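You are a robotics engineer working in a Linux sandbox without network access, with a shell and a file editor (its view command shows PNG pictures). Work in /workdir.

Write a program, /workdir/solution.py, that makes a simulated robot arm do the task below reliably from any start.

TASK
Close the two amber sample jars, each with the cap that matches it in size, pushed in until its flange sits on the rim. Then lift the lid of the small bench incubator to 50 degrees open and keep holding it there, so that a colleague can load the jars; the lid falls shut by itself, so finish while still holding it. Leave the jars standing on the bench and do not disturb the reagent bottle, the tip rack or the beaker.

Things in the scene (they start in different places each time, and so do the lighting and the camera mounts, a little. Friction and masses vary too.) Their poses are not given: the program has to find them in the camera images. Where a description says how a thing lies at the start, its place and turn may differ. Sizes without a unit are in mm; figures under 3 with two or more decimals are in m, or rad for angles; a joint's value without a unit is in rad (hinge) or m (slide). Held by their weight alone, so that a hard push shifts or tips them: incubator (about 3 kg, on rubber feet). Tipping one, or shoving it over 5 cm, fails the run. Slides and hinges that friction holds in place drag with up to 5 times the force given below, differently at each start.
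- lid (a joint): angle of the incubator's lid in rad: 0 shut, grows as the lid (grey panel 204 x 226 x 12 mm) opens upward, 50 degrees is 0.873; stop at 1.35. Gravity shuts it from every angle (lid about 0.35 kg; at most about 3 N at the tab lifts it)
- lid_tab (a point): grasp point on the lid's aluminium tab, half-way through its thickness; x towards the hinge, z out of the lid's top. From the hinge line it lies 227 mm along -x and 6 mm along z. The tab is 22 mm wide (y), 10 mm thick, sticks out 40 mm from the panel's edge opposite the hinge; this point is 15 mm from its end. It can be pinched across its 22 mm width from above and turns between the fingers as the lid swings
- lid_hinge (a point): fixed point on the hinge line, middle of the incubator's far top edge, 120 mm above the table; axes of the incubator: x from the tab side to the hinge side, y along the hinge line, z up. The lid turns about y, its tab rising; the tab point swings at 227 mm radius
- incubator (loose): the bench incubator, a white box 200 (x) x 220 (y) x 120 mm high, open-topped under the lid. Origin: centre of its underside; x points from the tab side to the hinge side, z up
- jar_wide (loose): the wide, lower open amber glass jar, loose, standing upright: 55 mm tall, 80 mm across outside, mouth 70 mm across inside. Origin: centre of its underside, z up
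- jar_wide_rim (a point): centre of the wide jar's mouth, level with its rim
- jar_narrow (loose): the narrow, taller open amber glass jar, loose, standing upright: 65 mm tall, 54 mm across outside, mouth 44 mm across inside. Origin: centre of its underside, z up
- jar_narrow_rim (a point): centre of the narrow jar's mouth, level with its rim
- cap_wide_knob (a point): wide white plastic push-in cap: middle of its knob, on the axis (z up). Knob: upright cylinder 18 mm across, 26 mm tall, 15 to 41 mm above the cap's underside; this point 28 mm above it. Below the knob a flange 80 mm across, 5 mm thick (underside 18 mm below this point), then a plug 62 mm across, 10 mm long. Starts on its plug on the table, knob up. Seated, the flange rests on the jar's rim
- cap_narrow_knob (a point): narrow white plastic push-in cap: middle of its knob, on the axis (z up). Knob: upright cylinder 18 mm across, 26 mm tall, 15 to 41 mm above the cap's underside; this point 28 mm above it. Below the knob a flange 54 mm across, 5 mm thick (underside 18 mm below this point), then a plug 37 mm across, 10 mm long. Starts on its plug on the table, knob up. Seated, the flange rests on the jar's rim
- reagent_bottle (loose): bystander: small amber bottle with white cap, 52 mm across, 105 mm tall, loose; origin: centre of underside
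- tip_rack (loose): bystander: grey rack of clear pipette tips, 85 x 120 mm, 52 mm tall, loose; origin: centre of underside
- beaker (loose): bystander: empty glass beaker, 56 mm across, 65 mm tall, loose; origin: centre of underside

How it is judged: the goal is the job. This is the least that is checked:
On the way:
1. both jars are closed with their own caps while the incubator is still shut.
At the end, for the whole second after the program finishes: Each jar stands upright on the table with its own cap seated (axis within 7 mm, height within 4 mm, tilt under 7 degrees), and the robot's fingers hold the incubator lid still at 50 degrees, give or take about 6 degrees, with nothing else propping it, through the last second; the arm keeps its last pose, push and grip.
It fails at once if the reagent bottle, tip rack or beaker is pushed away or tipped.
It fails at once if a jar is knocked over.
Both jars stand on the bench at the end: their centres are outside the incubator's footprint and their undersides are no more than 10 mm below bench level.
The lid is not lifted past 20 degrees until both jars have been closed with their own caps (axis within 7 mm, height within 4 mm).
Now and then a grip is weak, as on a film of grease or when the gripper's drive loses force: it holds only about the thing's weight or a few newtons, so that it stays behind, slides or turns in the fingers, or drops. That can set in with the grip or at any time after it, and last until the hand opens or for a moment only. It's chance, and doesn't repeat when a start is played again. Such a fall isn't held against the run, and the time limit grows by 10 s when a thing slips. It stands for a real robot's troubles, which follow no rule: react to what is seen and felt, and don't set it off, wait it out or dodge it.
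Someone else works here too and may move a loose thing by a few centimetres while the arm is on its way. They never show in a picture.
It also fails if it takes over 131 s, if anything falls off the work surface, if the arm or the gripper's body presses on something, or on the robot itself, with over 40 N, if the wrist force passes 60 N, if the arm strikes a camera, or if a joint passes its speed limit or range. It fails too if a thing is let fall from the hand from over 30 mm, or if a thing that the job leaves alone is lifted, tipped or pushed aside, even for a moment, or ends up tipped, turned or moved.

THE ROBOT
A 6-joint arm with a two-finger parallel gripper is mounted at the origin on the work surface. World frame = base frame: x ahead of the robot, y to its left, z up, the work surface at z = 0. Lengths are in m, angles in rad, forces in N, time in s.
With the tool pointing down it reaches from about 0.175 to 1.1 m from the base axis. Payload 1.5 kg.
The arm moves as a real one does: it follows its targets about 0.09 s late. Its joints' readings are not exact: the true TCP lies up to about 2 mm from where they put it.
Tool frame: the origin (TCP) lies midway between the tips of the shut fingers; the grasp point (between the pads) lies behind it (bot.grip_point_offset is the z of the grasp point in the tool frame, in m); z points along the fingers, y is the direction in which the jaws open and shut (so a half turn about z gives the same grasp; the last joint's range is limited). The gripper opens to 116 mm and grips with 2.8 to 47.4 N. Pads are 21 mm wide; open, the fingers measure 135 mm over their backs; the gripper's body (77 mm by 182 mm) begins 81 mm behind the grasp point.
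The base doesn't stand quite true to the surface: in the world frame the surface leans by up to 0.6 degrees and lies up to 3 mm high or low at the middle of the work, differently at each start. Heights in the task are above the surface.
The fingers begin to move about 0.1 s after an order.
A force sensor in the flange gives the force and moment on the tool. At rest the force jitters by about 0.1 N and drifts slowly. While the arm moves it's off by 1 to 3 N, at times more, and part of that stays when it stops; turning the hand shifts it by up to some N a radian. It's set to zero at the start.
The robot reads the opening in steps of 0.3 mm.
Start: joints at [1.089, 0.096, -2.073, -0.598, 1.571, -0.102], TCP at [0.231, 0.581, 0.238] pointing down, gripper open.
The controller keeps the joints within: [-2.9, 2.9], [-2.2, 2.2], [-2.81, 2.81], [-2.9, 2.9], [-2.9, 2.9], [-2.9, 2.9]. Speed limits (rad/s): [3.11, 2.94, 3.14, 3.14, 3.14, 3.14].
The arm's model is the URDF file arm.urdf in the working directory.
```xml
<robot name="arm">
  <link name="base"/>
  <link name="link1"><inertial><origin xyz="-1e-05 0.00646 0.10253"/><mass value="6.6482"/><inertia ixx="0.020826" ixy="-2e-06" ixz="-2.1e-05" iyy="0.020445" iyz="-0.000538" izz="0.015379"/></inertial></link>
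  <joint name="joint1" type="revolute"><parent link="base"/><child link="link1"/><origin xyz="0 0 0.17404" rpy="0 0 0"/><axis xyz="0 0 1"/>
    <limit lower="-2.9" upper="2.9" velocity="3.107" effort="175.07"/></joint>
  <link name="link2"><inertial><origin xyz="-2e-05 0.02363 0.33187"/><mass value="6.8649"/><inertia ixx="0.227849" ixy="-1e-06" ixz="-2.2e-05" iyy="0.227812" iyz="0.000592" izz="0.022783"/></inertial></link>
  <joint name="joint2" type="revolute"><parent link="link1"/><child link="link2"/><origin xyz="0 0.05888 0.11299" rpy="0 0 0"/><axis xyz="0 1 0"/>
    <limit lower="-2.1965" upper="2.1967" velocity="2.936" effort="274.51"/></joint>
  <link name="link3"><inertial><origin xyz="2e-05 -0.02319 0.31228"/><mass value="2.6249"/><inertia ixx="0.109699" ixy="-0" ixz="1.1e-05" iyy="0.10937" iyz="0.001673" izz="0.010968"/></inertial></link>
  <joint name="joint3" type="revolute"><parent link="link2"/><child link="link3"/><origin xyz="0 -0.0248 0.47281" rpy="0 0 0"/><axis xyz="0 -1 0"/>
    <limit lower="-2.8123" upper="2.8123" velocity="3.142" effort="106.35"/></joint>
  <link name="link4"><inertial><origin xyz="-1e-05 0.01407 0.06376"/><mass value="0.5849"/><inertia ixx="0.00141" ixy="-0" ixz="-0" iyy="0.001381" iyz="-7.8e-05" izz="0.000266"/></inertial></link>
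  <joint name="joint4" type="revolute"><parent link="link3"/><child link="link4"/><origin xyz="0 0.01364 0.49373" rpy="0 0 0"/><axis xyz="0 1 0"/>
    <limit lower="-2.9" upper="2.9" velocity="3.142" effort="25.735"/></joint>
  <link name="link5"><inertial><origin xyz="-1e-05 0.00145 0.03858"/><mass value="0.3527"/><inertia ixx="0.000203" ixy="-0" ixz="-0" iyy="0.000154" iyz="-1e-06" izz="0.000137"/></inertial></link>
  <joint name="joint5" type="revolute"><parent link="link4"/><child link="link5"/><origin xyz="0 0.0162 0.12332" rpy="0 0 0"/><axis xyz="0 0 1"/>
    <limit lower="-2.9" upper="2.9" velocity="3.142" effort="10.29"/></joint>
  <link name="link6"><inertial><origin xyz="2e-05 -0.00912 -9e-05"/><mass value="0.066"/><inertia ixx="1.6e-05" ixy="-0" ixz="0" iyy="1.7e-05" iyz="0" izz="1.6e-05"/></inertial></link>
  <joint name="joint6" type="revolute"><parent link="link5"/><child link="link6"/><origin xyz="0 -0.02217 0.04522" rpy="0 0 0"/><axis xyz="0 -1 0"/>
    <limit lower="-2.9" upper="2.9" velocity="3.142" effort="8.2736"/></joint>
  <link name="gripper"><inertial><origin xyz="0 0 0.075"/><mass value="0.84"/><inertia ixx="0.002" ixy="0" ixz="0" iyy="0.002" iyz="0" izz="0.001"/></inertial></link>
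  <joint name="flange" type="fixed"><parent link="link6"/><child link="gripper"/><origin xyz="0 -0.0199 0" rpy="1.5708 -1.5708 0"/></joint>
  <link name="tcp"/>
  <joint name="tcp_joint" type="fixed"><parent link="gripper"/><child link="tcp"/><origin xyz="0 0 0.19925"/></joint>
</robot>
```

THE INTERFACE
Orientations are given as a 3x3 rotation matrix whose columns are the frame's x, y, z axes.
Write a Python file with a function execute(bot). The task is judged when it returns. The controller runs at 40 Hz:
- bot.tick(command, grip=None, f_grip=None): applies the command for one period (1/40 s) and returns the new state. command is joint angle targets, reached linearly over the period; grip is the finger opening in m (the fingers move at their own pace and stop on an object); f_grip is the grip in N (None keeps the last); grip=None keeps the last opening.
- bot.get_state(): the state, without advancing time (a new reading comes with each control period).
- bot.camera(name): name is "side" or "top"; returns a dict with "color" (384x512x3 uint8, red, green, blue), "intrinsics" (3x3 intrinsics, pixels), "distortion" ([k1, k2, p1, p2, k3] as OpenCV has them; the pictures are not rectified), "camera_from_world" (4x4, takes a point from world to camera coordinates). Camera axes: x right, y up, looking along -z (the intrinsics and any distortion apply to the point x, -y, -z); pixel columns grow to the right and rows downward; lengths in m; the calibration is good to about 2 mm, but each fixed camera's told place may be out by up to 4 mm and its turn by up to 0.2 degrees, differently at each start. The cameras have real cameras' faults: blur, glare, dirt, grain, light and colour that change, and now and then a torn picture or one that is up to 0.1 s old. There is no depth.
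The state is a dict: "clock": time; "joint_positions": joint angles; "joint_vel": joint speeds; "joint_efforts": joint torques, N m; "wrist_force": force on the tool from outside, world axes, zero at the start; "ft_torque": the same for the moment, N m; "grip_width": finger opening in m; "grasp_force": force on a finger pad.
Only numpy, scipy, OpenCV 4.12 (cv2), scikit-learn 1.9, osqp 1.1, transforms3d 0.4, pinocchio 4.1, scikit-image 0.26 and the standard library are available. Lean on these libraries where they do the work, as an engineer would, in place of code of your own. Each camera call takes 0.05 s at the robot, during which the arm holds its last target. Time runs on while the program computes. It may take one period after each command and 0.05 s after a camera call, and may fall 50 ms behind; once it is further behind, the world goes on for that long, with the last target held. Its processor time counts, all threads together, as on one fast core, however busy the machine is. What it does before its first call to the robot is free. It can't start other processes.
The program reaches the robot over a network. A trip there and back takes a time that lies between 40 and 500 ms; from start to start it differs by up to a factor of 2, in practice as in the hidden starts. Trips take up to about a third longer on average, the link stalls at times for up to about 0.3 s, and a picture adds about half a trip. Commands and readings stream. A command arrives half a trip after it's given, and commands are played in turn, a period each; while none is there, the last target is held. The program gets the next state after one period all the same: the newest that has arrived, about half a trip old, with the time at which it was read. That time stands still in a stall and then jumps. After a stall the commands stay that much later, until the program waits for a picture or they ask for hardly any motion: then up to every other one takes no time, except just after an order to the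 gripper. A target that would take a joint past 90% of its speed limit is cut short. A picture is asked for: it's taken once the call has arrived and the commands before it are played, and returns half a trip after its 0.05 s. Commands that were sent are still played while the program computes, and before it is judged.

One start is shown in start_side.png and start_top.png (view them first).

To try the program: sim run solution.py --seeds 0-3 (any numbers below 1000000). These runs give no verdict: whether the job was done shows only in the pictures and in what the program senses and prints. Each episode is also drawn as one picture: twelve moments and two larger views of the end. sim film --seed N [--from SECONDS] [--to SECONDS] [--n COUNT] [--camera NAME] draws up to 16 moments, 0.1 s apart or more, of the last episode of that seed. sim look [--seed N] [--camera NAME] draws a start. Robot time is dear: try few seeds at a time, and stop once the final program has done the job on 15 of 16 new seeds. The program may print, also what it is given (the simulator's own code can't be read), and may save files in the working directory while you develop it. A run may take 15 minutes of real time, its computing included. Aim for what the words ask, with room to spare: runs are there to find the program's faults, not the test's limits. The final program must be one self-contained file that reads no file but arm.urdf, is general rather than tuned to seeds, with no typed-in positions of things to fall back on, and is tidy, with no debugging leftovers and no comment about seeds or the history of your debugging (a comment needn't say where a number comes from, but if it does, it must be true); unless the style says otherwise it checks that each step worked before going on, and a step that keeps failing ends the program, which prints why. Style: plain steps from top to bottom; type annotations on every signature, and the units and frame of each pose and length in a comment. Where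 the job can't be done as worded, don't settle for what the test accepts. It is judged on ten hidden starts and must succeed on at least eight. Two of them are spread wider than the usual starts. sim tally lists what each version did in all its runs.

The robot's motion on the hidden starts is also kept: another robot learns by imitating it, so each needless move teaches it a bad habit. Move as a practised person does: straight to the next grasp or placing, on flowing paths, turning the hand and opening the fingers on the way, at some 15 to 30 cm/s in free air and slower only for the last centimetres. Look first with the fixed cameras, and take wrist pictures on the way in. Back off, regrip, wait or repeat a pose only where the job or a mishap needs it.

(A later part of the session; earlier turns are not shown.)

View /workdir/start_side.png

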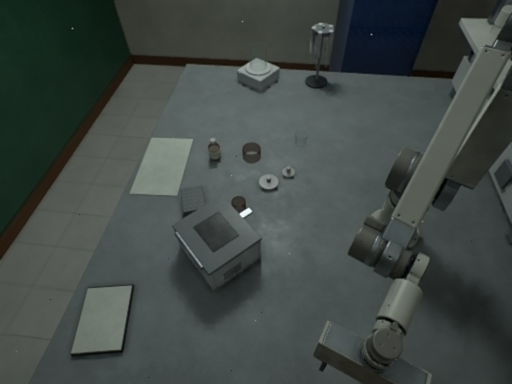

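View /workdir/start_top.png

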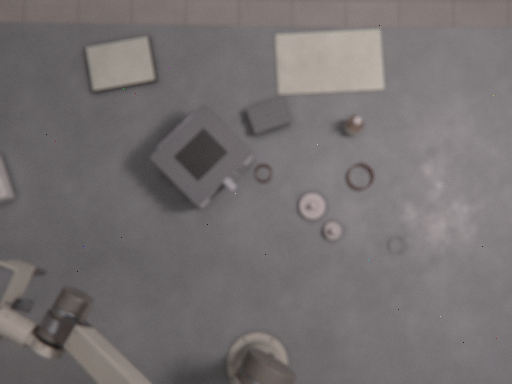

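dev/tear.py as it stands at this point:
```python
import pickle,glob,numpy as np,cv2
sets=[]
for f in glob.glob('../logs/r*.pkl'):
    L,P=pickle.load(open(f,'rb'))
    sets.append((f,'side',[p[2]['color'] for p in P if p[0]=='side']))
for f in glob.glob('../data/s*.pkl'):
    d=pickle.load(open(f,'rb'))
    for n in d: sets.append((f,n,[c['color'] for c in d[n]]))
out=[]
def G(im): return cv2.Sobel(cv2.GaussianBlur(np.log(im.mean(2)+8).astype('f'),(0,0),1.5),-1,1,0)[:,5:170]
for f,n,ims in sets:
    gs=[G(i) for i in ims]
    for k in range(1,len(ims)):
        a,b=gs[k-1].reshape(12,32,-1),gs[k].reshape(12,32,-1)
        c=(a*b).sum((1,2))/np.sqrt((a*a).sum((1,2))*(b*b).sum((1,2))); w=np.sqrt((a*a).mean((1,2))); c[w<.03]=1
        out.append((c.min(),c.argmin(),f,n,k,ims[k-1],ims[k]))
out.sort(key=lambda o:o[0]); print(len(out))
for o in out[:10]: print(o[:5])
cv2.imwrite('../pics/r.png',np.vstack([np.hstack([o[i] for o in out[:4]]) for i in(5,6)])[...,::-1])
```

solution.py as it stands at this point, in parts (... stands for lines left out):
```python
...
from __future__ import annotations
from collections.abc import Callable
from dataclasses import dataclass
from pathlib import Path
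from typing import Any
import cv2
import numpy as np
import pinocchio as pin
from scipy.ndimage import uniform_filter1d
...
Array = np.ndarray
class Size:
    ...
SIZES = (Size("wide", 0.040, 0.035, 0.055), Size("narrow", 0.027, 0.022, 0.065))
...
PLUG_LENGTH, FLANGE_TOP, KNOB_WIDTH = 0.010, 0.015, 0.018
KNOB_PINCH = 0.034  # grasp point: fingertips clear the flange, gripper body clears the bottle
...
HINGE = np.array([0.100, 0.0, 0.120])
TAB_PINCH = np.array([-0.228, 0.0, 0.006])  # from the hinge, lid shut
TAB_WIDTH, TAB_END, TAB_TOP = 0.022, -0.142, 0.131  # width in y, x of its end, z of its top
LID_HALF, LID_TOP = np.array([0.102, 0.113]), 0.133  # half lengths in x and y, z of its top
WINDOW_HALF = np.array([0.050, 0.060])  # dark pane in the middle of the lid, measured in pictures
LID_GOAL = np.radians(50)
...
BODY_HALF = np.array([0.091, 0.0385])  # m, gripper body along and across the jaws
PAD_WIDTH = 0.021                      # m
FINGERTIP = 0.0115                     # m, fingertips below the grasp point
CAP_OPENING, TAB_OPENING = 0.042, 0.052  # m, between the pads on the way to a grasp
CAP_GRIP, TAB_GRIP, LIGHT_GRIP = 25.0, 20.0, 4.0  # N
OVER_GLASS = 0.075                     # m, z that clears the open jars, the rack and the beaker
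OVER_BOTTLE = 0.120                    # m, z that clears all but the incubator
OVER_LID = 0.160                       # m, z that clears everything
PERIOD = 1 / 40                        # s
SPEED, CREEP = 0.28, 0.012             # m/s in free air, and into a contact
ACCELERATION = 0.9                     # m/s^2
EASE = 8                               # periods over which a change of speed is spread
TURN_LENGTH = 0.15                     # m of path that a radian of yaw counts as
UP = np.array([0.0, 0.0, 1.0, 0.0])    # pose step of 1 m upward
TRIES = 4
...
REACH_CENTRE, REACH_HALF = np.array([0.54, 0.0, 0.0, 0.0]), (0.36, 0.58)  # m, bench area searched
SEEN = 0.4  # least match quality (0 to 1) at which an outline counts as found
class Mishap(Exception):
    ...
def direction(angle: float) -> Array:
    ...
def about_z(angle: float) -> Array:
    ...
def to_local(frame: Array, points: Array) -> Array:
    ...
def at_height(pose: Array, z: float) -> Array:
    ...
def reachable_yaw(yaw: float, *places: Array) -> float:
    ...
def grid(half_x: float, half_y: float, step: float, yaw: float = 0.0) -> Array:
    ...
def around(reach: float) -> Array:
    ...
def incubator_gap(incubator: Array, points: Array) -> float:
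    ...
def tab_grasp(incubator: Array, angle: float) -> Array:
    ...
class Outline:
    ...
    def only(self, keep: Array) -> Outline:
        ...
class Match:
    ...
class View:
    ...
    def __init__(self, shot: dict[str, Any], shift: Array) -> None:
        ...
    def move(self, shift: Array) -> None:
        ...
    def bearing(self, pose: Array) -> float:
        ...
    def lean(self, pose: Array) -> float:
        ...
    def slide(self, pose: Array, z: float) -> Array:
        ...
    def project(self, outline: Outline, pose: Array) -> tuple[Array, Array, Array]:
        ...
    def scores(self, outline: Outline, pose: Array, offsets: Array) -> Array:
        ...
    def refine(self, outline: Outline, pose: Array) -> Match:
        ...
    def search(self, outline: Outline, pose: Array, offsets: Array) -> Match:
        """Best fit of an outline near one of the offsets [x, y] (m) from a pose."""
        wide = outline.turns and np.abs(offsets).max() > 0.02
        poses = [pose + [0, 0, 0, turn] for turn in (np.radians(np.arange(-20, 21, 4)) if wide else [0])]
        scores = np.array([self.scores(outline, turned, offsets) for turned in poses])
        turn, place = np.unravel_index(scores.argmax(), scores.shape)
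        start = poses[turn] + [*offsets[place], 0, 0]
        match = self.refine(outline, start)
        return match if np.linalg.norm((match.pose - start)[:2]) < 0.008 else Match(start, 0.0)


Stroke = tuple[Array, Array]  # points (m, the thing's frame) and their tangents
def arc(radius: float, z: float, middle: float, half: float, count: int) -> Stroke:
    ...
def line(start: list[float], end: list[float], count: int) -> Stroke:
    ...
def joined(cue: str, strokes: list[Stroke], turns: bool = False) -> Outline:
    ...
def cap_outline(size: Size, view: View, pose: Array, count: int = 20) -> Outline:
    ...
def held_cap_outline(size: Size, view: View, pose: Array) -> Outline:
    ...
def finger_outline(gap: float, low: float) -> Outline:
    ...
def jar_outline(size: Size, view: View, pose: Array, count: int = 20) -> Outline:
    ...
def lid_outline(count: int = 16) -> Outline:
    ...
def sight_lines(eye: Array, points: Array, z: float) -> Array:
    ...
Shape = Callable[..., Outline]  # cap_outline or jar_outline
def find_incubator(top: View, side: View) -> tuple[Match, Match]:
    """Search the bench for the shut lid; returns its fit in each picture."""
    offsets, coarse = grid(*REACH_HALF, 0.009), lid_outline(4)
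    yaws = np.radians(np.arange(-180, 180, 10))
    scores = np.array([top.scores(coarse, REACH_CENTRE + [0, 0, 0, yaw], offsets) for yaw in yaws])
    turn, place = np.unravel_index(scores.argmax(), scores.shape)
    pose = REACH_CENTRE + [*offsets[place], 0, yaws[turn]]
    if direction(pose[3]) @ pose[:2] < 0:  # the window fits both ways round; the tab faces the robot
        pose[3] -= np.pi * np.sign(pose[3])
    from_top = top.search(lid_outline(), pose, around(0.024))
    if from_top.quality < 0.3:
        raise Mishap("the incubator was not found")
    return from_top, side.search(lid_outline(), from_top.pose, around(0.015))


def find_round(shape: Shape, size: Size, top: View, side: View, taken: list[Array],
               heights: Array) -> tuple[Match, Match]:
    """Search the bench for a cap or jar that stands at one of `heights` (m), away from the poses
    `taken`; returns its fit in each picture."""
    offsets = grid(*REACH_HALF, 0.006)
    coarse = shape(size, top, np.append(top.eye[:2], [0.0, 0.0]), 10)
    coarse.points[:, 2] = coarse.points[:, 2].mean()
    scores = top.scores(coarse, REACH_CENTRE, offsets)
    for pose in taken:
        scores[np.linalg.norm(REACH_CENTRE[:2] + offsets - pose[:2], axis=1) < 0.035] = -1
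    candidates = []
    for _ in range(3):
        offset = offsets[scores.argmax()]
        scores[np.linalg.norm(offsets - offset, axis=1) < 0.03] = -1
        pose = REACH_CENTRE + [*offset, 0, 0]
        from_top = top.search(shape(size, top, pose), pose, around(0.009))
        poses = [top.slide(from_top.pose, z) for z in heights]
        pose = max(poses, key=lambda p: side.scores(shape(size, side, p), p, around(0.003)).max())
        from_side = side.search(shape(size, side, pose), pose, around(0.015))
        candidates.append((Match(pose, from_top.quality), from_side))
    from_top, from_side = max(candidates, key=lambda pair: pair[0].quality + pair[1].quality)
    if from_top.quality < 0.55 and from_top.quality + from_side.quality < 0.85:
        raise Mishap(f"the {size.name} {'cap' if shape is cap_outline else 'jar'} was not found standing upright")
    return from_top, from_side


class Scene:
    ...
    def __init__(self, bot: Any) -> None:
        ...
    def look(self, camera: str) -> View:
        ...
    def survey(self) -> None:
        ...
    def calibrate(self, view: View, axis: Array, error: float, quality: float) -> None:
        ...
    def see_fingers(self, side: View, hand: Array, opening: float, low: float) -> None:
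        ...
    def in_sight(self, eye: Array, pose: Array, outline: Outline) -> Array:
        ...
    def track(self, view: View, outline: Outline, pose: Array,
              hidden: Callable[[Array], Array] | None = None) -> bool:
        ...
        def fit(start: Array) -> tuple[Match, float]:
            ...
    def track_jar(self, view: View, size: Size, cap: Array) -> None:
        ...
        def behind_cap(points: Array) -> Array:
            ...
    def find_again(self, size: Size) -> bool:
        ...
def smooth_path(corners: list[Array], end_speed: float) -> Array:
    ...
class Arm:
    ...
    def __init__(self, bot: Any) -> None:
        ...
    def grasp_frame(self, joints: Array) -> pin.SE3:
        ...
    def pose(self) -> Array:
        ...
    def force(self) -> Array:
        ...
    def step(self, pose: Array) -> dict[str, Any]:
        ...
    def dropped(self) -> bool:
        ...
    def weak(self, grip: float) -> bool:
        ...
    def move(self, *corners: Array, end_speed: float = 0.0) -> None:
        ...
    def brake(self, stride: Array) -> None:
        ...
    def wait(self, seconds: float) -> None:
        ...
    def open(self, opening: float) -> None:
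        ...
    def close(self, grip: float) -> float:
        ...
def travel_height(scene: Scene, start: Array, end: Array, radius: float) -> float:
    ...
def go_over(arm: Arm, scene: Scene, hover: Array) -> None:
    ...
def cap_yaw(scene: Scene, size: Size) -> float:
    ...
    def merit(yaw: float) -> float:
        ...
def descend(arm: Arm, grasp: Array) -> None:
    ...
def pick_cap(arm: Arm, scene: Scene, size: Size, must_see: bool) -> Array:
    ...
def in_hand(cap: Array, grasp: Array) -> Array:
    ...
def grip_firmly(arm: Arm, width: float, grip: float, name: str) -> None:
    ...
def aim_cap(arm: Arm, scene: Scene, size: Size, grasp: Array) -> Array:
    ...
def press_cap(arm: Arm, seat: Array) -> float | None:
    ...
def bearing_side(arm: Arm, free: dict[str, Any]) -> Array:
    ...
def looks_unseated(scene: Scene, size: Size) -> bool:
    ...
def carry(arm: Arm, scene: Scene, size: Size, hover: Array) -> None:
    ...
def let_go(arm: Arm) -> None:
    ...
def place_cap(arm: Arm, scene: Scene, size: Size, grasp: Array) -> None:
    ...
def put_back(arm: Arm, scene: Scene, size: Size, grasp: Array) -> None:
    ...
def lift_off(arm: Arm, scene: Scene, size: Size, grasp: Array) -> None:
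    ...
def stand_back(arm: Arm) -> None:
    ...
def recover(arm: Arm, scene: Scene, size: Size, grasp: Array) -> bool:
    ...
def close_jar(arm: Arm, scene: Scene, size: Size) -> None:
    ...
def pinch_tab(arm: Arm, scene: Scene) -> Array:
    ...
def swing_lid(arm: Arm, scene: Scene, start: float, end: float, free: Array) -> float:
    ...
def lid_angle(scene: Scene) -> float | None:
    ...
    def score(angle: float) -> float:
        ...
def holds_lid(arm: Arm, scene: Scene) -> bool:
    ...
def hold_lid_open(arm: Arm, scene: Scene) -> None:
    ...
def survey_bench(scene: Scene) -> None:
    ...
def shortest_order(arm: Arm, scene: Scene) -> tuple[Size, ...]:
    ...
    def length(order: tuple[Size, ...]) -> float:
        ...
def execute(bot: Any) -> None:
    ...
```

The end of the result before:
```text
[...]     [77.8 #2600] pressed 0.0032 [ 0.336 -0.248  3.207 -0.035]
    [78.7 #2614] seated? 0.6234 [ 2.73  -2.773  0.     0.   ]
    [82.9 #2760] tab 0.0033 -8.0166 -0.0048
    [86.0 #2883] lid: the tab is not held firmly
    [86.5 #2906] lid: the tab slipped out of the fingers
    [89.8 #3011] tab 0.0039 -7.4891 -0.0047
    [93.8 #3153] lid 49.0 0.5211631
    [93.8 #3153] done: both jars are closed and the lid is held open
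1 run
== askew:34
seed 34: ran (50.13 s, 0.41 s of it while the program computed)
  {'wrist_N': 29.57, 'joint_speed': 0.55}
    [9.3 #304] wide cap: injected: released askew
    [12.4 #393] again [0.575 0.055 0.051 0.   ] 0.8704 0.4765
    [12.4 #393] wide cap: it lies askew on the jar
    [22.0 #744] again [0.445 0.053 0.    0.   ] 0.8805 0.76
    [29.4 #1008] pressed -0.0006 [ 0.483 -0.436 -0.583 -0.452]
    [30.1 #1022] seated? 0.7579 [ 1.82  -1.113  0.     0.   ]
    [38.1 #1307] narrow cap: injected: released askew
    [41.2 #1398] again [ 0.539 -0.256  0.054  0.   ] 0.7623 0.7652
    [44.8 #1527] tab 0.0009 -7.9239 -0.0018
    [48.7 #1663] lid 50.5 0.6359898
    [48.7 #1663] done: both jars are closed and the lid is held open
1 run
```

```bash
cd /workdir/dev; cat > t6.py <<'E'
import sys; sys.path.insert(0,'/workdir')
import pickle,glob,numpy as np,re
src=open('/workdir/solution.py').read().replace("    from_top, from_side = max(candidates","    REC.append((shape.__name__,size.name,sorted([(round(a.quality+b.quality,2),round(a.quality,2),round(b.quality,2),a.pose[:2].round(2)) for a,b in candidates],key=lambda r:-r[0])))\n    from_top, from_side = max(candidates").replace("    turn, place = np.unravel_index(scores.argmax(), scores.shape)\n    pose = REACH","    turn, place = np.unravel_index(scores.argmax(), scores.shape)\n    LID.append((scores.max(),scores[:,np.linalg.norm(offsets-offsets[place],axis=1)>.03].max()))\n    pose = REACH")
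import types; S=types.ModuleType('S'); sys.modules['S']=S; S.REC=[]; S.LID=[]; exec(src,S.__dict__)
D={}
for f in glob.glob('../data/s*.pkl'): d=pickle.load(open(f,'rb')); D[f]={n:d[n][1] for n in d}
for f in glob.glob('../logs/r*.pkl'): L,P=pickle.load(open(f,'rb')); D[f]={p[0]:p[2] for p in P[:2]}
class B:
    def __init__(s,d): s.camera=d.get
rows=[]
for f,d in D.items():
    S.REC.clear(); S.Scene(B(d)).survey()
    for r in S.REC:
        c=r[2]; o=[x for x in c[1:] if np.abs(x[3]-c[0][3]).max()>.02] or [(0,)]
        rows.append((round(c[0][0]-o[0][0],2),f,r[0],r[1],c[0],o[0]))
rows.sort(key=lambda r:r[0])
for r in rows[:12]: print(r)
print(np.round(sorted(S.LID,key=lambda r:r[0]-r[1])[:6],2))
E
python t6.py
```

```bash
cd /workdir; cat solution.py | sed -n 20,560p
```

```text
(0.41, '../logs/r16.pkl', 'jar_outline', 'narrow', (1.23, 0.5, 0.72, array([ 0.58, -0.09])), (0.82, 0.3, 0.52, array([ 0.64, -0.39])))
(0.47, '../logs/r31.pkl', 'cap_outline', 'narrow', (1.34, 0.68, 0.66, array([ 0.35, -0.42])), (0.87, 0.34, 0.53, array([ 0.73, -0.24])))
(0.48, '../data/s6.pkl', 'jar_outline', 'narrow', (1.31, 0.44, 0.87, array([ 0.51, -0.39])), (0.83, 0.35, 0.49, array([ 0.68, -0.24])))
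(0.49, '../data/s16.pkl', 'jar_outline', 'narrow', (1.27, 0.54, 0.72, array([ 0.58, -0.09])), (0.78, 0.26, 0.52, array([ 0.64, -0.39])))
(0.5, '../data/s1.pkl', 'jar_outline', 'narrow', (1.26, 0.59, 0.67, array([0.68, 0.02])), (0.76, 0.41, 0.35, array([ 0.74, -0.2 ])))
(0.51, '../data/s13.pkl', 'jar_outline', 'narrow', (1.34, 0.44, 0.91, array([0.57, 0.03])), (0.83, 0.31, 0.51, array([ 0.73, -0.32])))
(0.51, '../logs/r1.pkl', 'jar_outline', 'narrow', (1.24, 0.57, 0.67, array([0.68, 0.02])), (0.73, 0.38, 0.35, array([ 0.74, -0.2 ])))
(0.52, '../logs/r26.pkl', 'jar_outline', 'narrow', (1.39, 0.59, 0.8, array([ 0.53, -0.23])), (0.87, 0.38, 0.49, array([ 0.64, -0.38])))
(0.53, '../logs/r6.pkl', 'jar_outline', 'narrow', (1.32, 0.45, 0.87, array([ 0.51, -0.39])), (0.79, 0.32, 0.47, array([ 0.68, -0.25])))
(0.54, '../data/s7.pkl', 'jar_outline', 'narrow', (1.17, 0.58, 0.59, array([0.69, 0.05])), (0.63, 0.28, 0.35, array([ 0.65, -0.31])))
(0.54, '../logs/r23.pkl', 'jar_outline', 'narrow', (1.38, 0.58, 0.8, array([ 0.63, -0.16])), (0.84, 0.36, 0.48, array([ 0.74, -0.25])))
(0.54, '../logs/r7.pkl', 'jar_outline', 'narrow', (1.17, 0.58, 0.59, array([0.69, 0.05])), (0.63, 0.27, 0.36, array([ 0.65, -0.31])))
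[[0.58 0.41]
 [0.58 0.4 ]
 [0.55 0.36]
 [0.58 0.35]
 [0.56 0.33]
 [0.65 0.42]]
```

```text
cv2.setNumThreads(1)
Array = np.ndarray


@dataclass(frozen=True)
class Size:
    """Dimensions of a jar and its cap."""
    name: str
    radius: float  # m, outside of the jar and of the cap's flange
    mouth: float   # m, inside radius of the jar
    height: float  # m, rim above the jar's underside


SIZES = (Size("wide", 0.040, 0.035, 0.055), Size("narrow", 0.027, 0.022, 0.065))

# Cap, m; heights are above its underside.
PLUG_LENGTH, FLANGE_TOP, KNOB_WIDTH = 0.010, 0.015, 0.018
KNOB_PINCH = 0.034  # grasp point: fingertips clear the flange, gripper body clears the bottle

# Incubator, m, in its own frame.
HINGE = np.array([0.100, 0.0, 0.120])
TAB_PINCH = np.array([-0.228, 0.0, 0.006])  # from the hinge, lid shut
TAB_WIDTH, TAB_END, TAB_TOP = 0.022, -0.142, 0.131  # width in y, x of its end, z of its top
LID_HALF, LID_TOP = np.array([0.102, 0.113]), 0.133  # half lengths in x and y, z of its top
WINDOW_HALF = np.array([0.050, 0.060])  # dark pane in the middle of the lid, measured in pictures
LID_GOAL = np.radians(50)

# Hand and motion.
BODY_HALF = np.array([0.091, 0.0385])  # m, gripper body along and across the jaws
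PAD_WIDTH = 0.021                      # m
FINGERTIP = 0.0115                     # m, fingertips below the grasp point
CAP_OPENING, TAB_OPENING = 0.042, 0.052  # m, between the pads on the way to a grasp
CAP_GRIP, TAB_GRIP, LIGHT_GRIP = 25.0, 20.0, 4.0  # N
OVER_GLASS = 0.075                     # m, z that clears the open jars, the rack and the beaker
OVER_BOTTLE = 0.120                    # m, z that clears all but the incubator
OVER_LID = 0.160                       # m, z that clears everything
PERIOD = 1 / 40                        # s
SPEED, CREEP = 0.28, 0.012             # m/s in free air, and into a contact
ACCELERATION = 0.9                     # m/s^2
EASE = 8                               # periods over which a change of speed is spread
TURN_LENGTH = 0.15                     # m of path that a radian of yaw counts as
UP = np.array([0.0, 0.0, 1.0, 0.0])    # pose step of 1 m upward
TRIES = 4

# Vision.
REACH_CENTRE, REACH_HALF = np.array([0.54, 0.0, 0.0, 0.0]), (0.36, 0.58)  # m, bench area searched
SEEN = 0.4  # least match quality (0 to 1) at which an outline counts as found


class Mishap(Exception):
    """A step did not work; the message says why."""


# ---------------------------------------------------------------- geometry

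def direction(angle: float) -> Array:
    """Horizontal unit vector [x, y]."""
    return np.array([np.cos(angle), np.sin(angle)])


def about_z(angle: float) -> Array:
    """3x3 rotation about the vertical."""
    return pin.rpy.rpyToMatrix(0.0, 0.0, float(angle))


def to_local(frame: Array, points: Array) -> Array:
    """World points [x, y] (m) in the frame of the pose `frame`."""
    return (points - frame[:2]) @ about_z(frame[3])[:2, :2]


def at_height(pose: Array, z: float) -> Array:
    """The same pose at world height z (m)."""
    return np.array([pose[0], pose[1], z, pose[3]])


def reachable_yaw(yaw: float, *places: Array) -> float:
    """The jaw direction `yaw` or its half turn, whichever the last joint reaches at all the poses."""
    most = min(np.arctan2(place[1], place[0]) for place in places) + 1.0
    return float(most - (most - yaw) % np.pi)


def grid(half_x: float, half_y: float, step: float, yaw: float = 0.0) -> Array:
    """Offsets [x, y] (m) that fill a rectangle around zero, turned by `yaw`."""
    axes = [step * np.arange(-round(h / step), round(h / step) + 1) for h in (half_x, half_y)]
    return np.stack(np.meshgrid(*axes), -1).reshape(-1, 2) @ about_z(yaw)[:2, :2].T


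def around(reach: float) -> Array:
    """Offsets [x, y] (m) of a local search, up to `reach` (m) each way."""
    return grid(reach, reach, 0.003)


def incubator_gap(incubator: Array, points: Array) -> float:
    """Least horizontal distance (m) from world points [x, y] to the lid or its tab."""
    local = to_local(incubator, points)
    to_lid = np.maximum(np.abs(local) - LID_HALF, 0)
    to_tab = np.maximum(np.abs(local) - [-TAB_END, TAB_WIDTH / 2], 0)
    return float(np.linalg.norm(np.vstack([to_lid, to_tab]), axis=1).min())


def tab_grasp(incubator: Array, angle: float) -> Array:
    """Hand pose that pinches the tab across its width with the lid open by `angle`."""
    local = HINGE + pin.rpy.rpyToMatrix(0.0, float(angle), 0.0) @ TAB_PINCH
    return np.append(incubator[:3] + about_z(incubator[3]) @ local, incubator[3] - np.pi / 2)


# ---------------------------------------------------------------- vision

@dataclass
class Outline:
    """Edge samples of a thing in its own frame; seen from above, `cue` rises to their left."""
    cue: str         # "white" or "amber"
    points: Array    # m, N x 3
    tangents: Array  # N x 3
    turns: bool = False  # whether the thing's yaw shows

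    def only(self, keep: Array) -> Outline:
        """The samples that a mask keeps."""
        return Outline(self.cue, self.points[keep], self.tangents[keep], self.turns)


@dataclass
class Match:
    """An outline fitted to a picture."""
    pose: Array     # of the thing, at the height that was assumed
    quality: float  # 0 to 1


class View:
    """One undistorted picture, reduced to the gradients that outlines are matched against."""

    def __init__(self, shot: dict[str, Any], shift: Array) -> None:
        """`shift` [x, y] (m) is added to the camera's told place."""
        intrinsics, extrinsics = np.asarray(shot["intrinsics"]), np.asarray(shot["camera_from_world"])
        self.projection = intrinsics @ np.diag([1.0, -1.0, -1.0]) @ extrinsics[:3]
        self.eye = -extrinsics[:3, :3].T @ extrinsics[:3, 3]  # m
        self.move(shift)

        color = np.asarray(shot["color"])
        median = cv2.medianBlur(color, 3)
        color = np.where(cv2.absdiff(color, median) > 40, median, color)  # stuck pixels
        maps = cv2.initUndistortRectifyMap(intrinsics, np.asarray(shot["distortion"]), None,
                                           intrinsics, color.shape[1::-1], cv2.CV_32FC1)
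        color = cv2.remap(color.astype(np.float32), *maps, cv2.INTER_CUBIC,
                          borderMode=cv2.BORDER_REPLICATE)
        balance = np.median(color[::8, ::8], axis=(0, 1))
        red, green, blue = cv2.split(cv2.GaussianBlur(color, (0, 0), 0.8) / balance)
        white = (red + green + blue) / 3
        self.gradient: dict[str, Array] = {}
        self.edge: dict[str, Array] = {}  # the gradient as a share of the strongest one nearby
        for cue, image in (("white", white), ("amber", 1.5 * (red - (green + blue) / 2) - white)):
            dx, dy = cv2.Sobel(image, -1, 1, 0, scale=1 / 8), cv2.Sobel(image, -1, 0, 1, scale=1 / 8)
            strength = cv2.magnitude(dx, dy)
            scale = cv2.dilate(strength, np.ones((5, 5))) + 0.004 + 2 * np.median(strength[::8, ::8])
            self.gradient[cue] = cv2.merge([dx, dy])
            self.edge[cue] = cv2.merge([dx / scale, dy / scale])

    def move(self, shift: Array) -> None:
        """Correct the camera's place by `shift` [x, y] (m)."""
        self.projection[:, 3] -= self.projection[:, :2] @ shift
        self.eye[:2] += shift

    def bearing(self, pose: Array) -> float:
        """Horizontal direction (rad) in which this camera sees a pose."""
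        return float(np.arctan2(pose[1] - self.eye[1], pose[0] - self.eye[0]))

    def lean(self, pose: Array) -> float:
        """Horizontal run per unit of drop of the line of sight to a pose."""
        return float(np.linalg.norm(pose[:2] - self.eye[:2]) / (self.eye[2] - pose[2]))

    def slide(self, pose: Array, z: float) -> Array:
        """The pose moved along its line of sight to height z (m)."""
        share = (z - self.eye[2]) / (pose[2] - self.eye[2])
        return np.append(self.eye + share * (pose[:3] - self.eye), pose[3])

    def project(self, outline: Outline, pose: Array) -> tuple[Array, Array, Array]:
        """Homogeneous pixels, pixels and rising unit normals of an outline at a pose."""
        turned = self.projection[:, :3] @ about_z(pose[3])
        rays = outline.points @ turned.T + self.projection @ np.append(pose[:3], 1.0)
        ahead = rays + 1e-3 * outline.tangents @ turned.T
        pixels = rays[:, :2] / rays[:, 2:]
        along = ahead[:, :2] / ahead[:, 2:] - pixels
        return rays, pixels, along[:, ::-1] * [1, -1] / np.linalg.norm(along, axis=1, keepdims=True)

    def scores(self, outline: Outline, pose: Array, offsets: Array) -> Array:
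        """How well the outline matches at each offset [x, y] (m) from a pose."""
        rays, _, normals = self.project(outline, pose)
        u, v, w = (rays.T.astype(np.float32)[:, :, None]
                   + (self.projection[:, :2] @ offsets.T).astype(np.float32)[:, None, :])
        edge = cv2.remap(self.edge[outline.cue], u / w, v / w, cv2.INTER_LINEAR)
        return (edge @ normals.astype(np.float32)[:, :, None]).mean(axis=0)[:, 0]

    def refine(self, outline: Outline, pose: Array) -> Match:
        """Robust sub-pixel fit of an outline to the edges that lie near it."""
        pose, axes = pose.copy(), [0, 1, 3] if outline.turns else [0, 1]
        steps, rows = np.linspace(-2.5, 2.5, 41), np.arange(len(outline.points))  # steps in pixels
        damping = np.diag([1e3, 1e3, 1.0][:len(axes)] + [2.0])
        for _ in range(3):
            _, pixels, normals = self.project(outline, pose)
            across = (pixels[:, None] + steps[:, None] * normals[:, None]).astype(np.float32)
            rise, edge = (
                uniform_filter1d((cv2.remap(image[outline.cue], across, None, cv2.INTER_CUBIC)
                                  * normals[:, None]).sum(axis=2), 3, axis=0)
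                for image in (self.gradient, self.edge))
            peak = rise.argmax(axis=1)
            strength = edge[rows, peak].clip(0) * (peak > 0) * (peak < len(steps) - 1)
            columns = [((self.project(outline, pose + 1e-4 * np.eye(4)[axis])[1] - pixels)
                        * normals).sum(axis=1) / 1e-4 for axis in axes]
            jacobian = np.column_stack(columns + [np.ones(len(rows))])  # last: swelling by blur
            miss = steps[peak]
            for tolerance in (1.5, 0.8, 0.5, 0.5):
                weighted = jacobian.T * strength ** 2 / (1 + (miss / tolerance) ** 2)
                change = np.linalg.solve(weighted @ jacobian + damping, weighted @ steps[peak])
                miss = steps[peak] - jacobian @ change
            pose[axes] += change[:-1]
        return Match(pose, float(np.mean(strength * np.exp(-(miss / 0.8) ** 2))))

    def search(self, outline: Outline, pose: Array, offsets: Array) -> Match:
        """Best fit of an outline near one of the offsets [x, y] (m) from a pose."""
        wide = outline.turns and np.abs(offsets).max() > 0.02
        poses = [pose + [0, 0, 0, turn] for turn in (np.radians(np.arange(-20, 21, 4)) if wide else [0])]
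        scores = np.array([self.scores(outline, turned, offsets) for turned in poses])
        turn, place = np.unravel_index(scores.argmax(), scores.shape)
        start = poses[turn] + [*offsets[place], 0, 0]
        match = self.refine(outline, start)
        return match if np.linalg.norm((match.pose - start)[:2]) < 0.008 else Match(start, 0.0)


Stroke = tuple[Array, Array]  # points (m, the thing's frame) and their tangents


def arc(radius: float, z: float, middle: float, half: float, count: int) -> Stroke:
    """Horizontal arc (m) from angle middle - half to middle + half; a negative half runs clockwise."""
    angles = middle + half * (2 * (np.arange(count) + 0.5) / count - 1)
    cos, sin, zero = np.cos(angles), np.sin(angles), np.zeros(count)
    return np.c_[radius * cos, radius * sin, zero + z], np.sign(half) * np.c_[-sin, cos, zero]


def line(start: list[float], end: list[float], count: int) -> Stroke:
    """Straight stroke between two points (m)."""
    span = np.subtract(end, start)
    return (start + np.outer((np.arange(count) + 0.5) / count, span),
            np.tile(span / np.linalg.norm(span), (count, 1)))


def joined(cue: str, strokes: list[Stroke], turns: bool = False) -> Outline:
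    """One outline made of several strokes."""
    return Outline(cue, np.vstack([s[0] for s in strokes]), np.vstack([s[1] for s in strokes]), turns)


def cap_outline(size: Size, view: View, pose: Array, count: int = 20) -> Outline:
    """The white flange as a camera sees it, less the stretch that the knob covers."""
    far = view.bearing(pose)
    outline = joined("white", [arc(size.radius, FLANGE_TOP, far, np.pi / 2, count),
                               arc(size.radius, PLUG_LENGTH + 0.0025, far + np.pi, np.pi / 2, count)])
    knob_top = 0.026 * view.lean(pose) * direction(far)  # m, its place on the flange as seen
    return outline.only(np.linalg.norm(outline.points[:, :2] - knob_top, axis=1) > 0.014)


def held_cap_outline(size: Size, view: View, pose: Array) -> Outline:
    """What the side camera sees of the flange past the fingers, with a dark jar below it."""
    far = view.bearing(pose)
    half = np.arccos(0.022 / size.radius) / 2  # the fingers hide 22 mm to each side of the axis
    count = round(13 * half)
    return joined("white", [arc(size.radius, FLANGE_TOP, far + np.pi / 2 - half, half, count),
                            arc(size.radius, PLUG_LENGTH, far + np.pi, np.pi / 2, 20),
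                            arc(size.radius, FLANGE_TOP, far - np.pi / 2 + half, half, count)])


def finger_outline(gap: float, low: float) -> Outline:
    """The bright gap (m) between the black pads, from `low` (m) above the grasp point upward.
    Its frame lies at the grasp point with x along the line of sight."""
    high = low + 0.04
    return joined("white", [line([0, gap / 2, high], [0, gap / 2, low], 12),
                            line([0, -gap / 2, low], [0, -gap / 2, high], 12)])


def jar_outline(size: Size, view: View, pose: Array, count: int = 20) -> Outline:
    """The amber wall as a camera sees it: a ring from above, a tube from the side."""
    far, lean = view.bearing(pose), view.lean(pose)
    inset = 0.0 if lean < 0.5 else 0.0025  # m, how much shorter the tube looks at each end
    rim = arc(size.radius, size.height - inset, far, np.pi / 2, count)
    foot = arc(size.radius, inset, far + np.pi, np.pi / 2, count)
    if lean < 0.5:
        half = np.arccos(lean * size.height / 2 / size.mouth)
        return joined("amber", [rim, foot, arc(size.mouth, 0.0, far, -half, count * 3 // 4),
                                arc(size.mouth, size.height, far + np.pi, -half, count * 3 // 4)])
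    x, y = size.radius * direction(far + np.pi / 2)
    return joined("amber", [rim, line([x, y, size.height], [x, y, 0.0], count // 3),
                            foot, line([-x, -y, 0.0], [-x, -y, size.height], count // 3)])


def lid_outline(count: int = 16) -> Outline:
    """The dark window and the bright tab of the shut lid."""
    corners = [[*(WINDOW_HALF * signs), LID_TOP] for signs in ([1, 1], [1, -1], [-1, -1], [-1, 1])]
    root, side = -LID_HALF[0] - 0.006, TAB_WIDTH / 2  # m
    return joined("white", [line(corners[i - 1], corners[i], count) for i in range(4)]
                  + [line([root, side, TAB_TOP], [TAB_END, side, TAB_TOP], count // 2),
                     line([TAB_END, -side, TAB_TOP], [root, -side, TAB_TOP], count // 2)], turns=True)


def sight_lines(eye: Array, points: Array, z: float) -> Array:
    """Where [x, y] the lines of sight from `eye` to world points cross the height z (all in m)."""
    rise = (z - points[:, 2]) / (eye[2] - points[:, 2])
    return points[:, :2] + rise[:, None] * (eye[:2] - points[:, :2])


Shape = Callable[..., Outline]  # cap_outline or jar_outline


def find_incubator(top: View, side: View) -> tuple[Match, Match]:
    """Search the bench for the shut lid; returns its fit in each picture."""
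    offsets, coarse = grid(*REACH_HALF, 0.009), lid_outline(4)
    yaws = np.radians(np.arange(-180, 180, 10))
    scores = np.array([top.scores(coarse, REACH_CENTRE + [0, 0, 0, yaw], offsets) for yaw in yaws])
    turn, place = np.unravel_index(scores.argmax(), scores.shape)
    pose = REACH_CENTRE + [*offsets[place], 0, yaws[turn]]
    if direction(pose[3]) @ pose[:2] < 0:  # the window fits both ways round; the tab faces the robot
        pose[3] -= np.pi * np.sign(pose[3])
    from_top = top.search(lid_outline(), pose, around(0.024))
    if from_top.quality < 0.3:
        raise Mishap("the incubator was not found")
    return from_top, side.search(lid_outline(), from_top.pose, around(0.015))


def find_round(shape: Shape, size: Size, top: View, side: View, taken: list[Array],
               heights: Array) -> tuple[Match, Match]:
    """Search the bench for a cap or jar that stands at one of `heights` (m), away from the poses
    `taken`; returns its fit in each picture."""
    offsets = grid(*REACH_HALF, 0.006)
    coarse = shape(size, top, np.append(top.eye[:2], [0.0, 0.0]), 10)
    coarse.points[:, 2] = coarse.points[:, 2].mean()
    scores = top.scores(coarse, REACH_CENTRE, offsets)
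    for pose in taken:
        scores[np.linalg.norm(REACH_CENTRE[:2] + offsets - pose[:2], axis=1) < 0.035] = -1
    candidates = []
    for _ in range(3):
        offset = offsets[scores.argmax()]
        scores[np.linalg.norm(offsets - offset, axis=1) < 0.03] = -1
        pose = REACH_CENTRE + [*offset, 0, 0]
        from_top = top.search(shape(size, top, pose), pose, around(0.009))
        poses = [top.slide(from_top.pose, z) for z in heights]
        pose = max(poses, key=lambda p: side.scores(shape(size, side, p), p, around(0.003)).max())
        from_side = side.search(shape(size, side, pose), pose, around(0.015))
        candidates.append((Match(pose, from_top.quality), from_side))
    from_top, from_side = max(candidates, key=lambda pair: pair[0].quality + pair[1].quality)
    if from_top.quality < 0.55 and from_top.quality + from_side.quality < 0.85:
        raise Mishap(f"the {size.name} {'cap' if shape is cap_outline else 'jar'} was not found standing upright")
    return from_top, from_side


class Scene:
    """Where the things stand, as the two cameras agree on it."""

    def __init__(self, bot: Any) -> None:
        self.bot = bot
        self.shift = {"top": np.zeros(2), "side": np.zeros(2)}  # m, corrections to camera places
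        self.incubator = np.zeros(4)
        self.jar: dict[Size, Array] = {}
        self.cap: dict[Size, Array] = {}
        self.side_eye = np.zeros(3)  # m
        self.doubt = 0.004 ** 2 * np.eye(2)  # m^2, covariance of the error all positions share

    def look(self, camera: str) -> View:
        """Take a picture."""
        return View(self.bot.camera(camera), self.shift[camera])

    def survey(self) -> None:
        """Find everything, and split the cameras' common disagreement between them."""
        shots = [self.bot.camera(camera) for camera in ("top", "side")]
        top, side = (View(shot, np.zeros(2)) for shot in shots)
        pairs = [find_incubator(top, side)]
        for size in SIZES:
            for shape in (jar_outline, cap_outline):
                pairs.append(find_round(shape, size, top, side, [p[0].pose for p in pairs], np.zeros(1)))
        gaps = np.array([(b.pose - a.pose)[:2] for a, b in pairs if b.quality > SEEN])
        if len(gaps) < 3 or np.abs(gaps - np.median(gaps, axis=0)).max() > 0.01:
            raise Mishap("the two cameras disagree")
        gap = np.median(gaps, axis=0)
        self.shift = {"top": 0.45 * gap, "side": -0.55 * gap}
        self.side_eye = side.eye
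        poses = []
        for a, b in pairs:
            share = b.quality ** 4 / (a.quality ** 4 + b.quality ** 4)
            poses.append((1 - share) * (a.pose + [*self.shift["top"], 0, 0])
                         + share * (b.pose + [*self.shift["side"], 0, 0]))
        self.incubator = poses[0]
        self.jar, self.cap = dict(zip(SIZES, poses[1::2])), dict(zip(SIZES, poses[2::2]))

    def calibrate(self, view: View, axis: Array, error: float, quality: float) -> None:
        """Kalman update of the error that all positions share against the arm's own readings, from
        a part of the hand seen `error` (m) off along the horizontal vector `axis`."""
        noise = (0.0005 / max(quality, 0.1) ** 3) ** 2  # m^2
        spread = axis @ self.doubt @ axis + noise
        print("  cal", error * 1e3, quality, (axis @ self.doubt @ axis) / spread)
        if quality < SEEN or error ** 2 > 3.5 ** 2 * spread:
            return
        gain = self.doubt @ axis / spread
        self.doubt -= np.outer(gain, axis @ self.doubt)
        for pose in (self.incubator, *self.jar.values(), *self.cap.values(), *self.shift.values()):
            pose[:2] -= gain * error
        view.move(-gain * error)

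    def see_fingers(self, side: View, hand: Array, opening: float, low: float) -> None:
        """Calibrate on the fingers, `opening` (m) apart at the pose `hand`; `low` as in finger_outline."""
        self.doubt += 0.0012 ** 2 * np.eye(2)  # the arm's error changes from place to place
        sight = side.bearing(hand)
        gap = opening * abs(np.sin(hand[3] - sight)) - PAD_WIDTH * abs(np.cos(hand[3] - sight))
        if gap > 0.008:
            across, pose = direction(sight + np.pi / 2), np.append(hand[:3], sight)
            reach = min(3.5 * np.sqrt(across @ self.doubt @ across), 0.013)
            match = side.search(finger_outline(gap, low), pose, grid(0.0, reach, 0.001, sight))
            self.calibrate(side, across, (match.pose - pose)[:2] @ across, match.quality)

    def in_sight(self, eye: Array, pose: Array, outline: Outline) -> Array:
        """Mask of the samples of an outline at `pose` that neither the incubator nor a jar hides
        from `eye` (m)."""
        points = pose[:3] + outline.points
        if outline.turns:
            return np.ones(len(points), bool)
        at_lid = to_local(self.incubator, sight_lines(eye, points, LID_TOP))
        clear = (np.abs(at_lid) > LID_HALF + 0.004).any(axis=1)
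        for size, jar in self.jar.items():
            if np.linalg.norm((jar - pose)[:2]) > 0.04:
                for z in (size.height / 2, size.height + 0.005):
                    past = np.linalg.norm(sight_lines(eye, points, z) - jar[:2], axis=1) > size.radius + 0.003
                    clear &= past | (points[:, 2] > z)
        return clear

    def track(self, view: View, outline: Outline, pose: Array,
              hidden: Callable[[Array], Array] | None = None) -> bool:
        """Update, in place, the pose of a thing that may have been moved a little; returns False if
        it should show and does not. `hidden` marks further world points (m) that are covered."""
        def fit(start: Array) -> tuple[Match, float]:
            keep = self.in_sight(view.eye, start, outline)
            if hidden is not None:
                keep &= ~hidden(start[:3] + outline.points)
            if keep.mean() < 0.25:
                return Match(start, 0.0), 0.0
            return view.search(outline.only(keep), start, around(0.003)), float(keep.mean())

        near, near_share = fit(pose)
        far, far_share = fit(view.search(outline, pose, around(0.06)).pose)
        print("track", near.quality, near_share, (near.pose - pose) * 1e3, far.quality, far_share, (far.pose - pose) * 1e3)
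        moved = np.linalg.norm((far.pose - pose)[:2]) > 0.008
        if moved and far.quality > max(near.quality + 0.15, 0.55) and far.quality * far_share > 0.25:
            pose[:] = far.pose
            return True
        if near_share > 0.5 and near.quality > 0.7:  # enough in sight to better the last estimate
            step = near.pose - pose
            pose += step if np.linalg.norm(step[:2]) > 0.003 else step / 2
        return near_share == 0 or near.quality > 0.25

    def track_jar(self, view: View, size: Size, cap: Array) -> None:
        """Update a jar's pose from a picture in which its cap, at the pose `cap`, may cover part of it."""
        def behind_cap(points: Array) -> Array:
            at_flange = sight_lines(view.eye, points, cap[2] + PLUG_LENGTH)
            return (np.linalg.norm(at_flange - cap[:2], axis=1) < size.radius + 0.008) & (cap[2] > 0.02)

        self.track(view, jar_outline(size, view, self.jar[size]), self.jar[size], behind_cap)

    def find_again(self, size: Size) -> bool:
        """Find a cap wherever it has come to rest, and its jar; returns whether the cap lies level."""
        top, side = self.look("top"), self.look("side")
        others = [where[other] for other in SIZES if other is not size for where in (self.cap, self.jar)]
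        from_top, from_side = find_round(cap_outline, size, top, side, others, np.arange(0, 0.14, 0.005))
        heights = from_top.pose[2] + np.arange(-0.02, 0.02, 0.0005)
        cap = min((top.slide(from_top.pose, z) for z in heights),
                  key=lambda pose: np.linalg.norm(pose - side.slide(from_side.pose, pose[2])))
        if cap[2] < 0.006 or from_side.quality < 0.25:  # on the bench, in sight or behind something
            cap = top.slide(cap, 0.0)
        self.cap[size] = cap
        print("again", cap, from_top.quality, from_side.quality)
        self.track_jar(side if np.linalg.norm((cap - self.jar[size])[:2]) < 2 * size.radius else top, size, cap)
        return from_side.quality > 0.68


# ---------------------------------------------------------------- motion

def smooth_path(corners: list[Array], end_speed: float) -> Array:
    """Hand poses, one a period, along straight legs with rounded corners; end_speed in m/s."""
    metric = np.array([1.0, 1.0, 1.0, TURN_LENGTH])
    points = [corners[0] * metric]
    for corner in corners[1:]:
        if np.linalg.norm(corner * metric - points[-1]) > 1e-4:
            points.append(corner * metric)
    if len(points) < 2:
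        return np.array(corners[-1:])
    t = np.linspace(0, 1, 25)[:, None]
    pieces, last = [], points[0]
    for index in range(1, len(points) - 1):
        before, corner, after = points[index - 1:index + 2]
        room_in = np.linalg.norm(corner - last)
        room_out = np.linalg.norm(after - corner) * (1.0 if index == len(points) - 2 else 0.5)
        enter = corner + (before - corner) * min(0.04, 0.9 * room_in) / np.linalg.norm(before - corner)
        leave = corner + (after - corner) * min(0.04, 0.9 * room_out) / np.linalg.norm(after - corner)
        pieces += [last + t[:-1] * (enter - last),
                   ((1 - t) ** 2 * enter + 2 * t * (1 - t) * corner + t ** 2 * leave)[:-1]]
        last = leave
    path = np.vstack(pieces + [last + t * (points[-1] - last)])
    run = np.append(0, np.linalg.norm(np.diff(path, axis=0), axis=1).cumsum())
    along = np.linspace(0, run[-1], 300)
    path = np.column_stack([np.interp(along, run, axis) for axis in path.T])

    bend = np.linalg.norm(np.gradient(np.gradient(path, along, axis=0), along, axis=0), axis=1)
    limit = np.minimum(SPEED ** 2, 1.5 * ACCELERATION / (uniform_filter1d(bend, 5) + 1e-6))
    limit[0], limit[-1] = 0.0, end_speed ** 2
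    speed = np.sqrt((limit + 2 * ACCELERATION * np.abs(along - along[:, None])).min(axis=1))
    times = np.append(0, (2 * np.diff(along) / (speed[1:] + speed[:-1])).cumsum())
    ticks = np.linspace(0, times[-1], int(np.ceil(times[-1] / PERIOD)) + 1)[1:]
    poses = np.column_stack([np.interp(ticks, times, axis) for axis in path.T])

    # A running mean eases the speed changes in and out.
    onward = (path[-1] - path[-2]) / along[1] * end_speed * PERIOD
    padded = np.vstack([np.tile(path[0], (EASE - 1, 1)), poses,
                        path[-1] + np.outer(np.arange(1, EASE), onward)])
    return np.lib.stride_tricks.sliding_window_view(padded, EASE, axis=0).mean(axis=2) / metric


class Arm:
    """Drives the hand through poses and reports what it feels."""

    def __init__(self, bot: Any) -> None:
        self.model = pin.buildModelFromUrdf(str(Path(__file__).with_name("arm.urdf")))
        self.data, self.tcp = self.model.createData(), self.model.getFrameId("tcp")
        self.bot = bot
        self.to_grasp = pin.SE3(np.eye(3), np.array([0.0, 0.0, bot.grip_point_offset]))  # tool frame
        self.joints = np.array(bot.get_state()["joint_positions"])  # rad, last commanded
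        self.target = self.pose()  # hand pose last commanded
        self.holding = 0.0         # m, width of the thing in the fingers; 0 if there is none
        self.order: tuple[float | None, float | None] = (None, None)  # opening (m) and grip (N) to send
        self.forces = [np.zeros(3)]  # N, latest wrist readings

    def grasp_frame(self, joints: Array) -> pin.SE3:
        """Tool frame moved to the grasp point."""
        pin.framesForwardKinematics(self.model, self.data, joints)
        return self.data.oMf[self.tcp] * self.to_grasp

    def pose(self) -> Array:
        """Hand pose as last read."""
        frame = self.grasp_frame(np.array(self.bot.get_state()["joint_positions"]))
```

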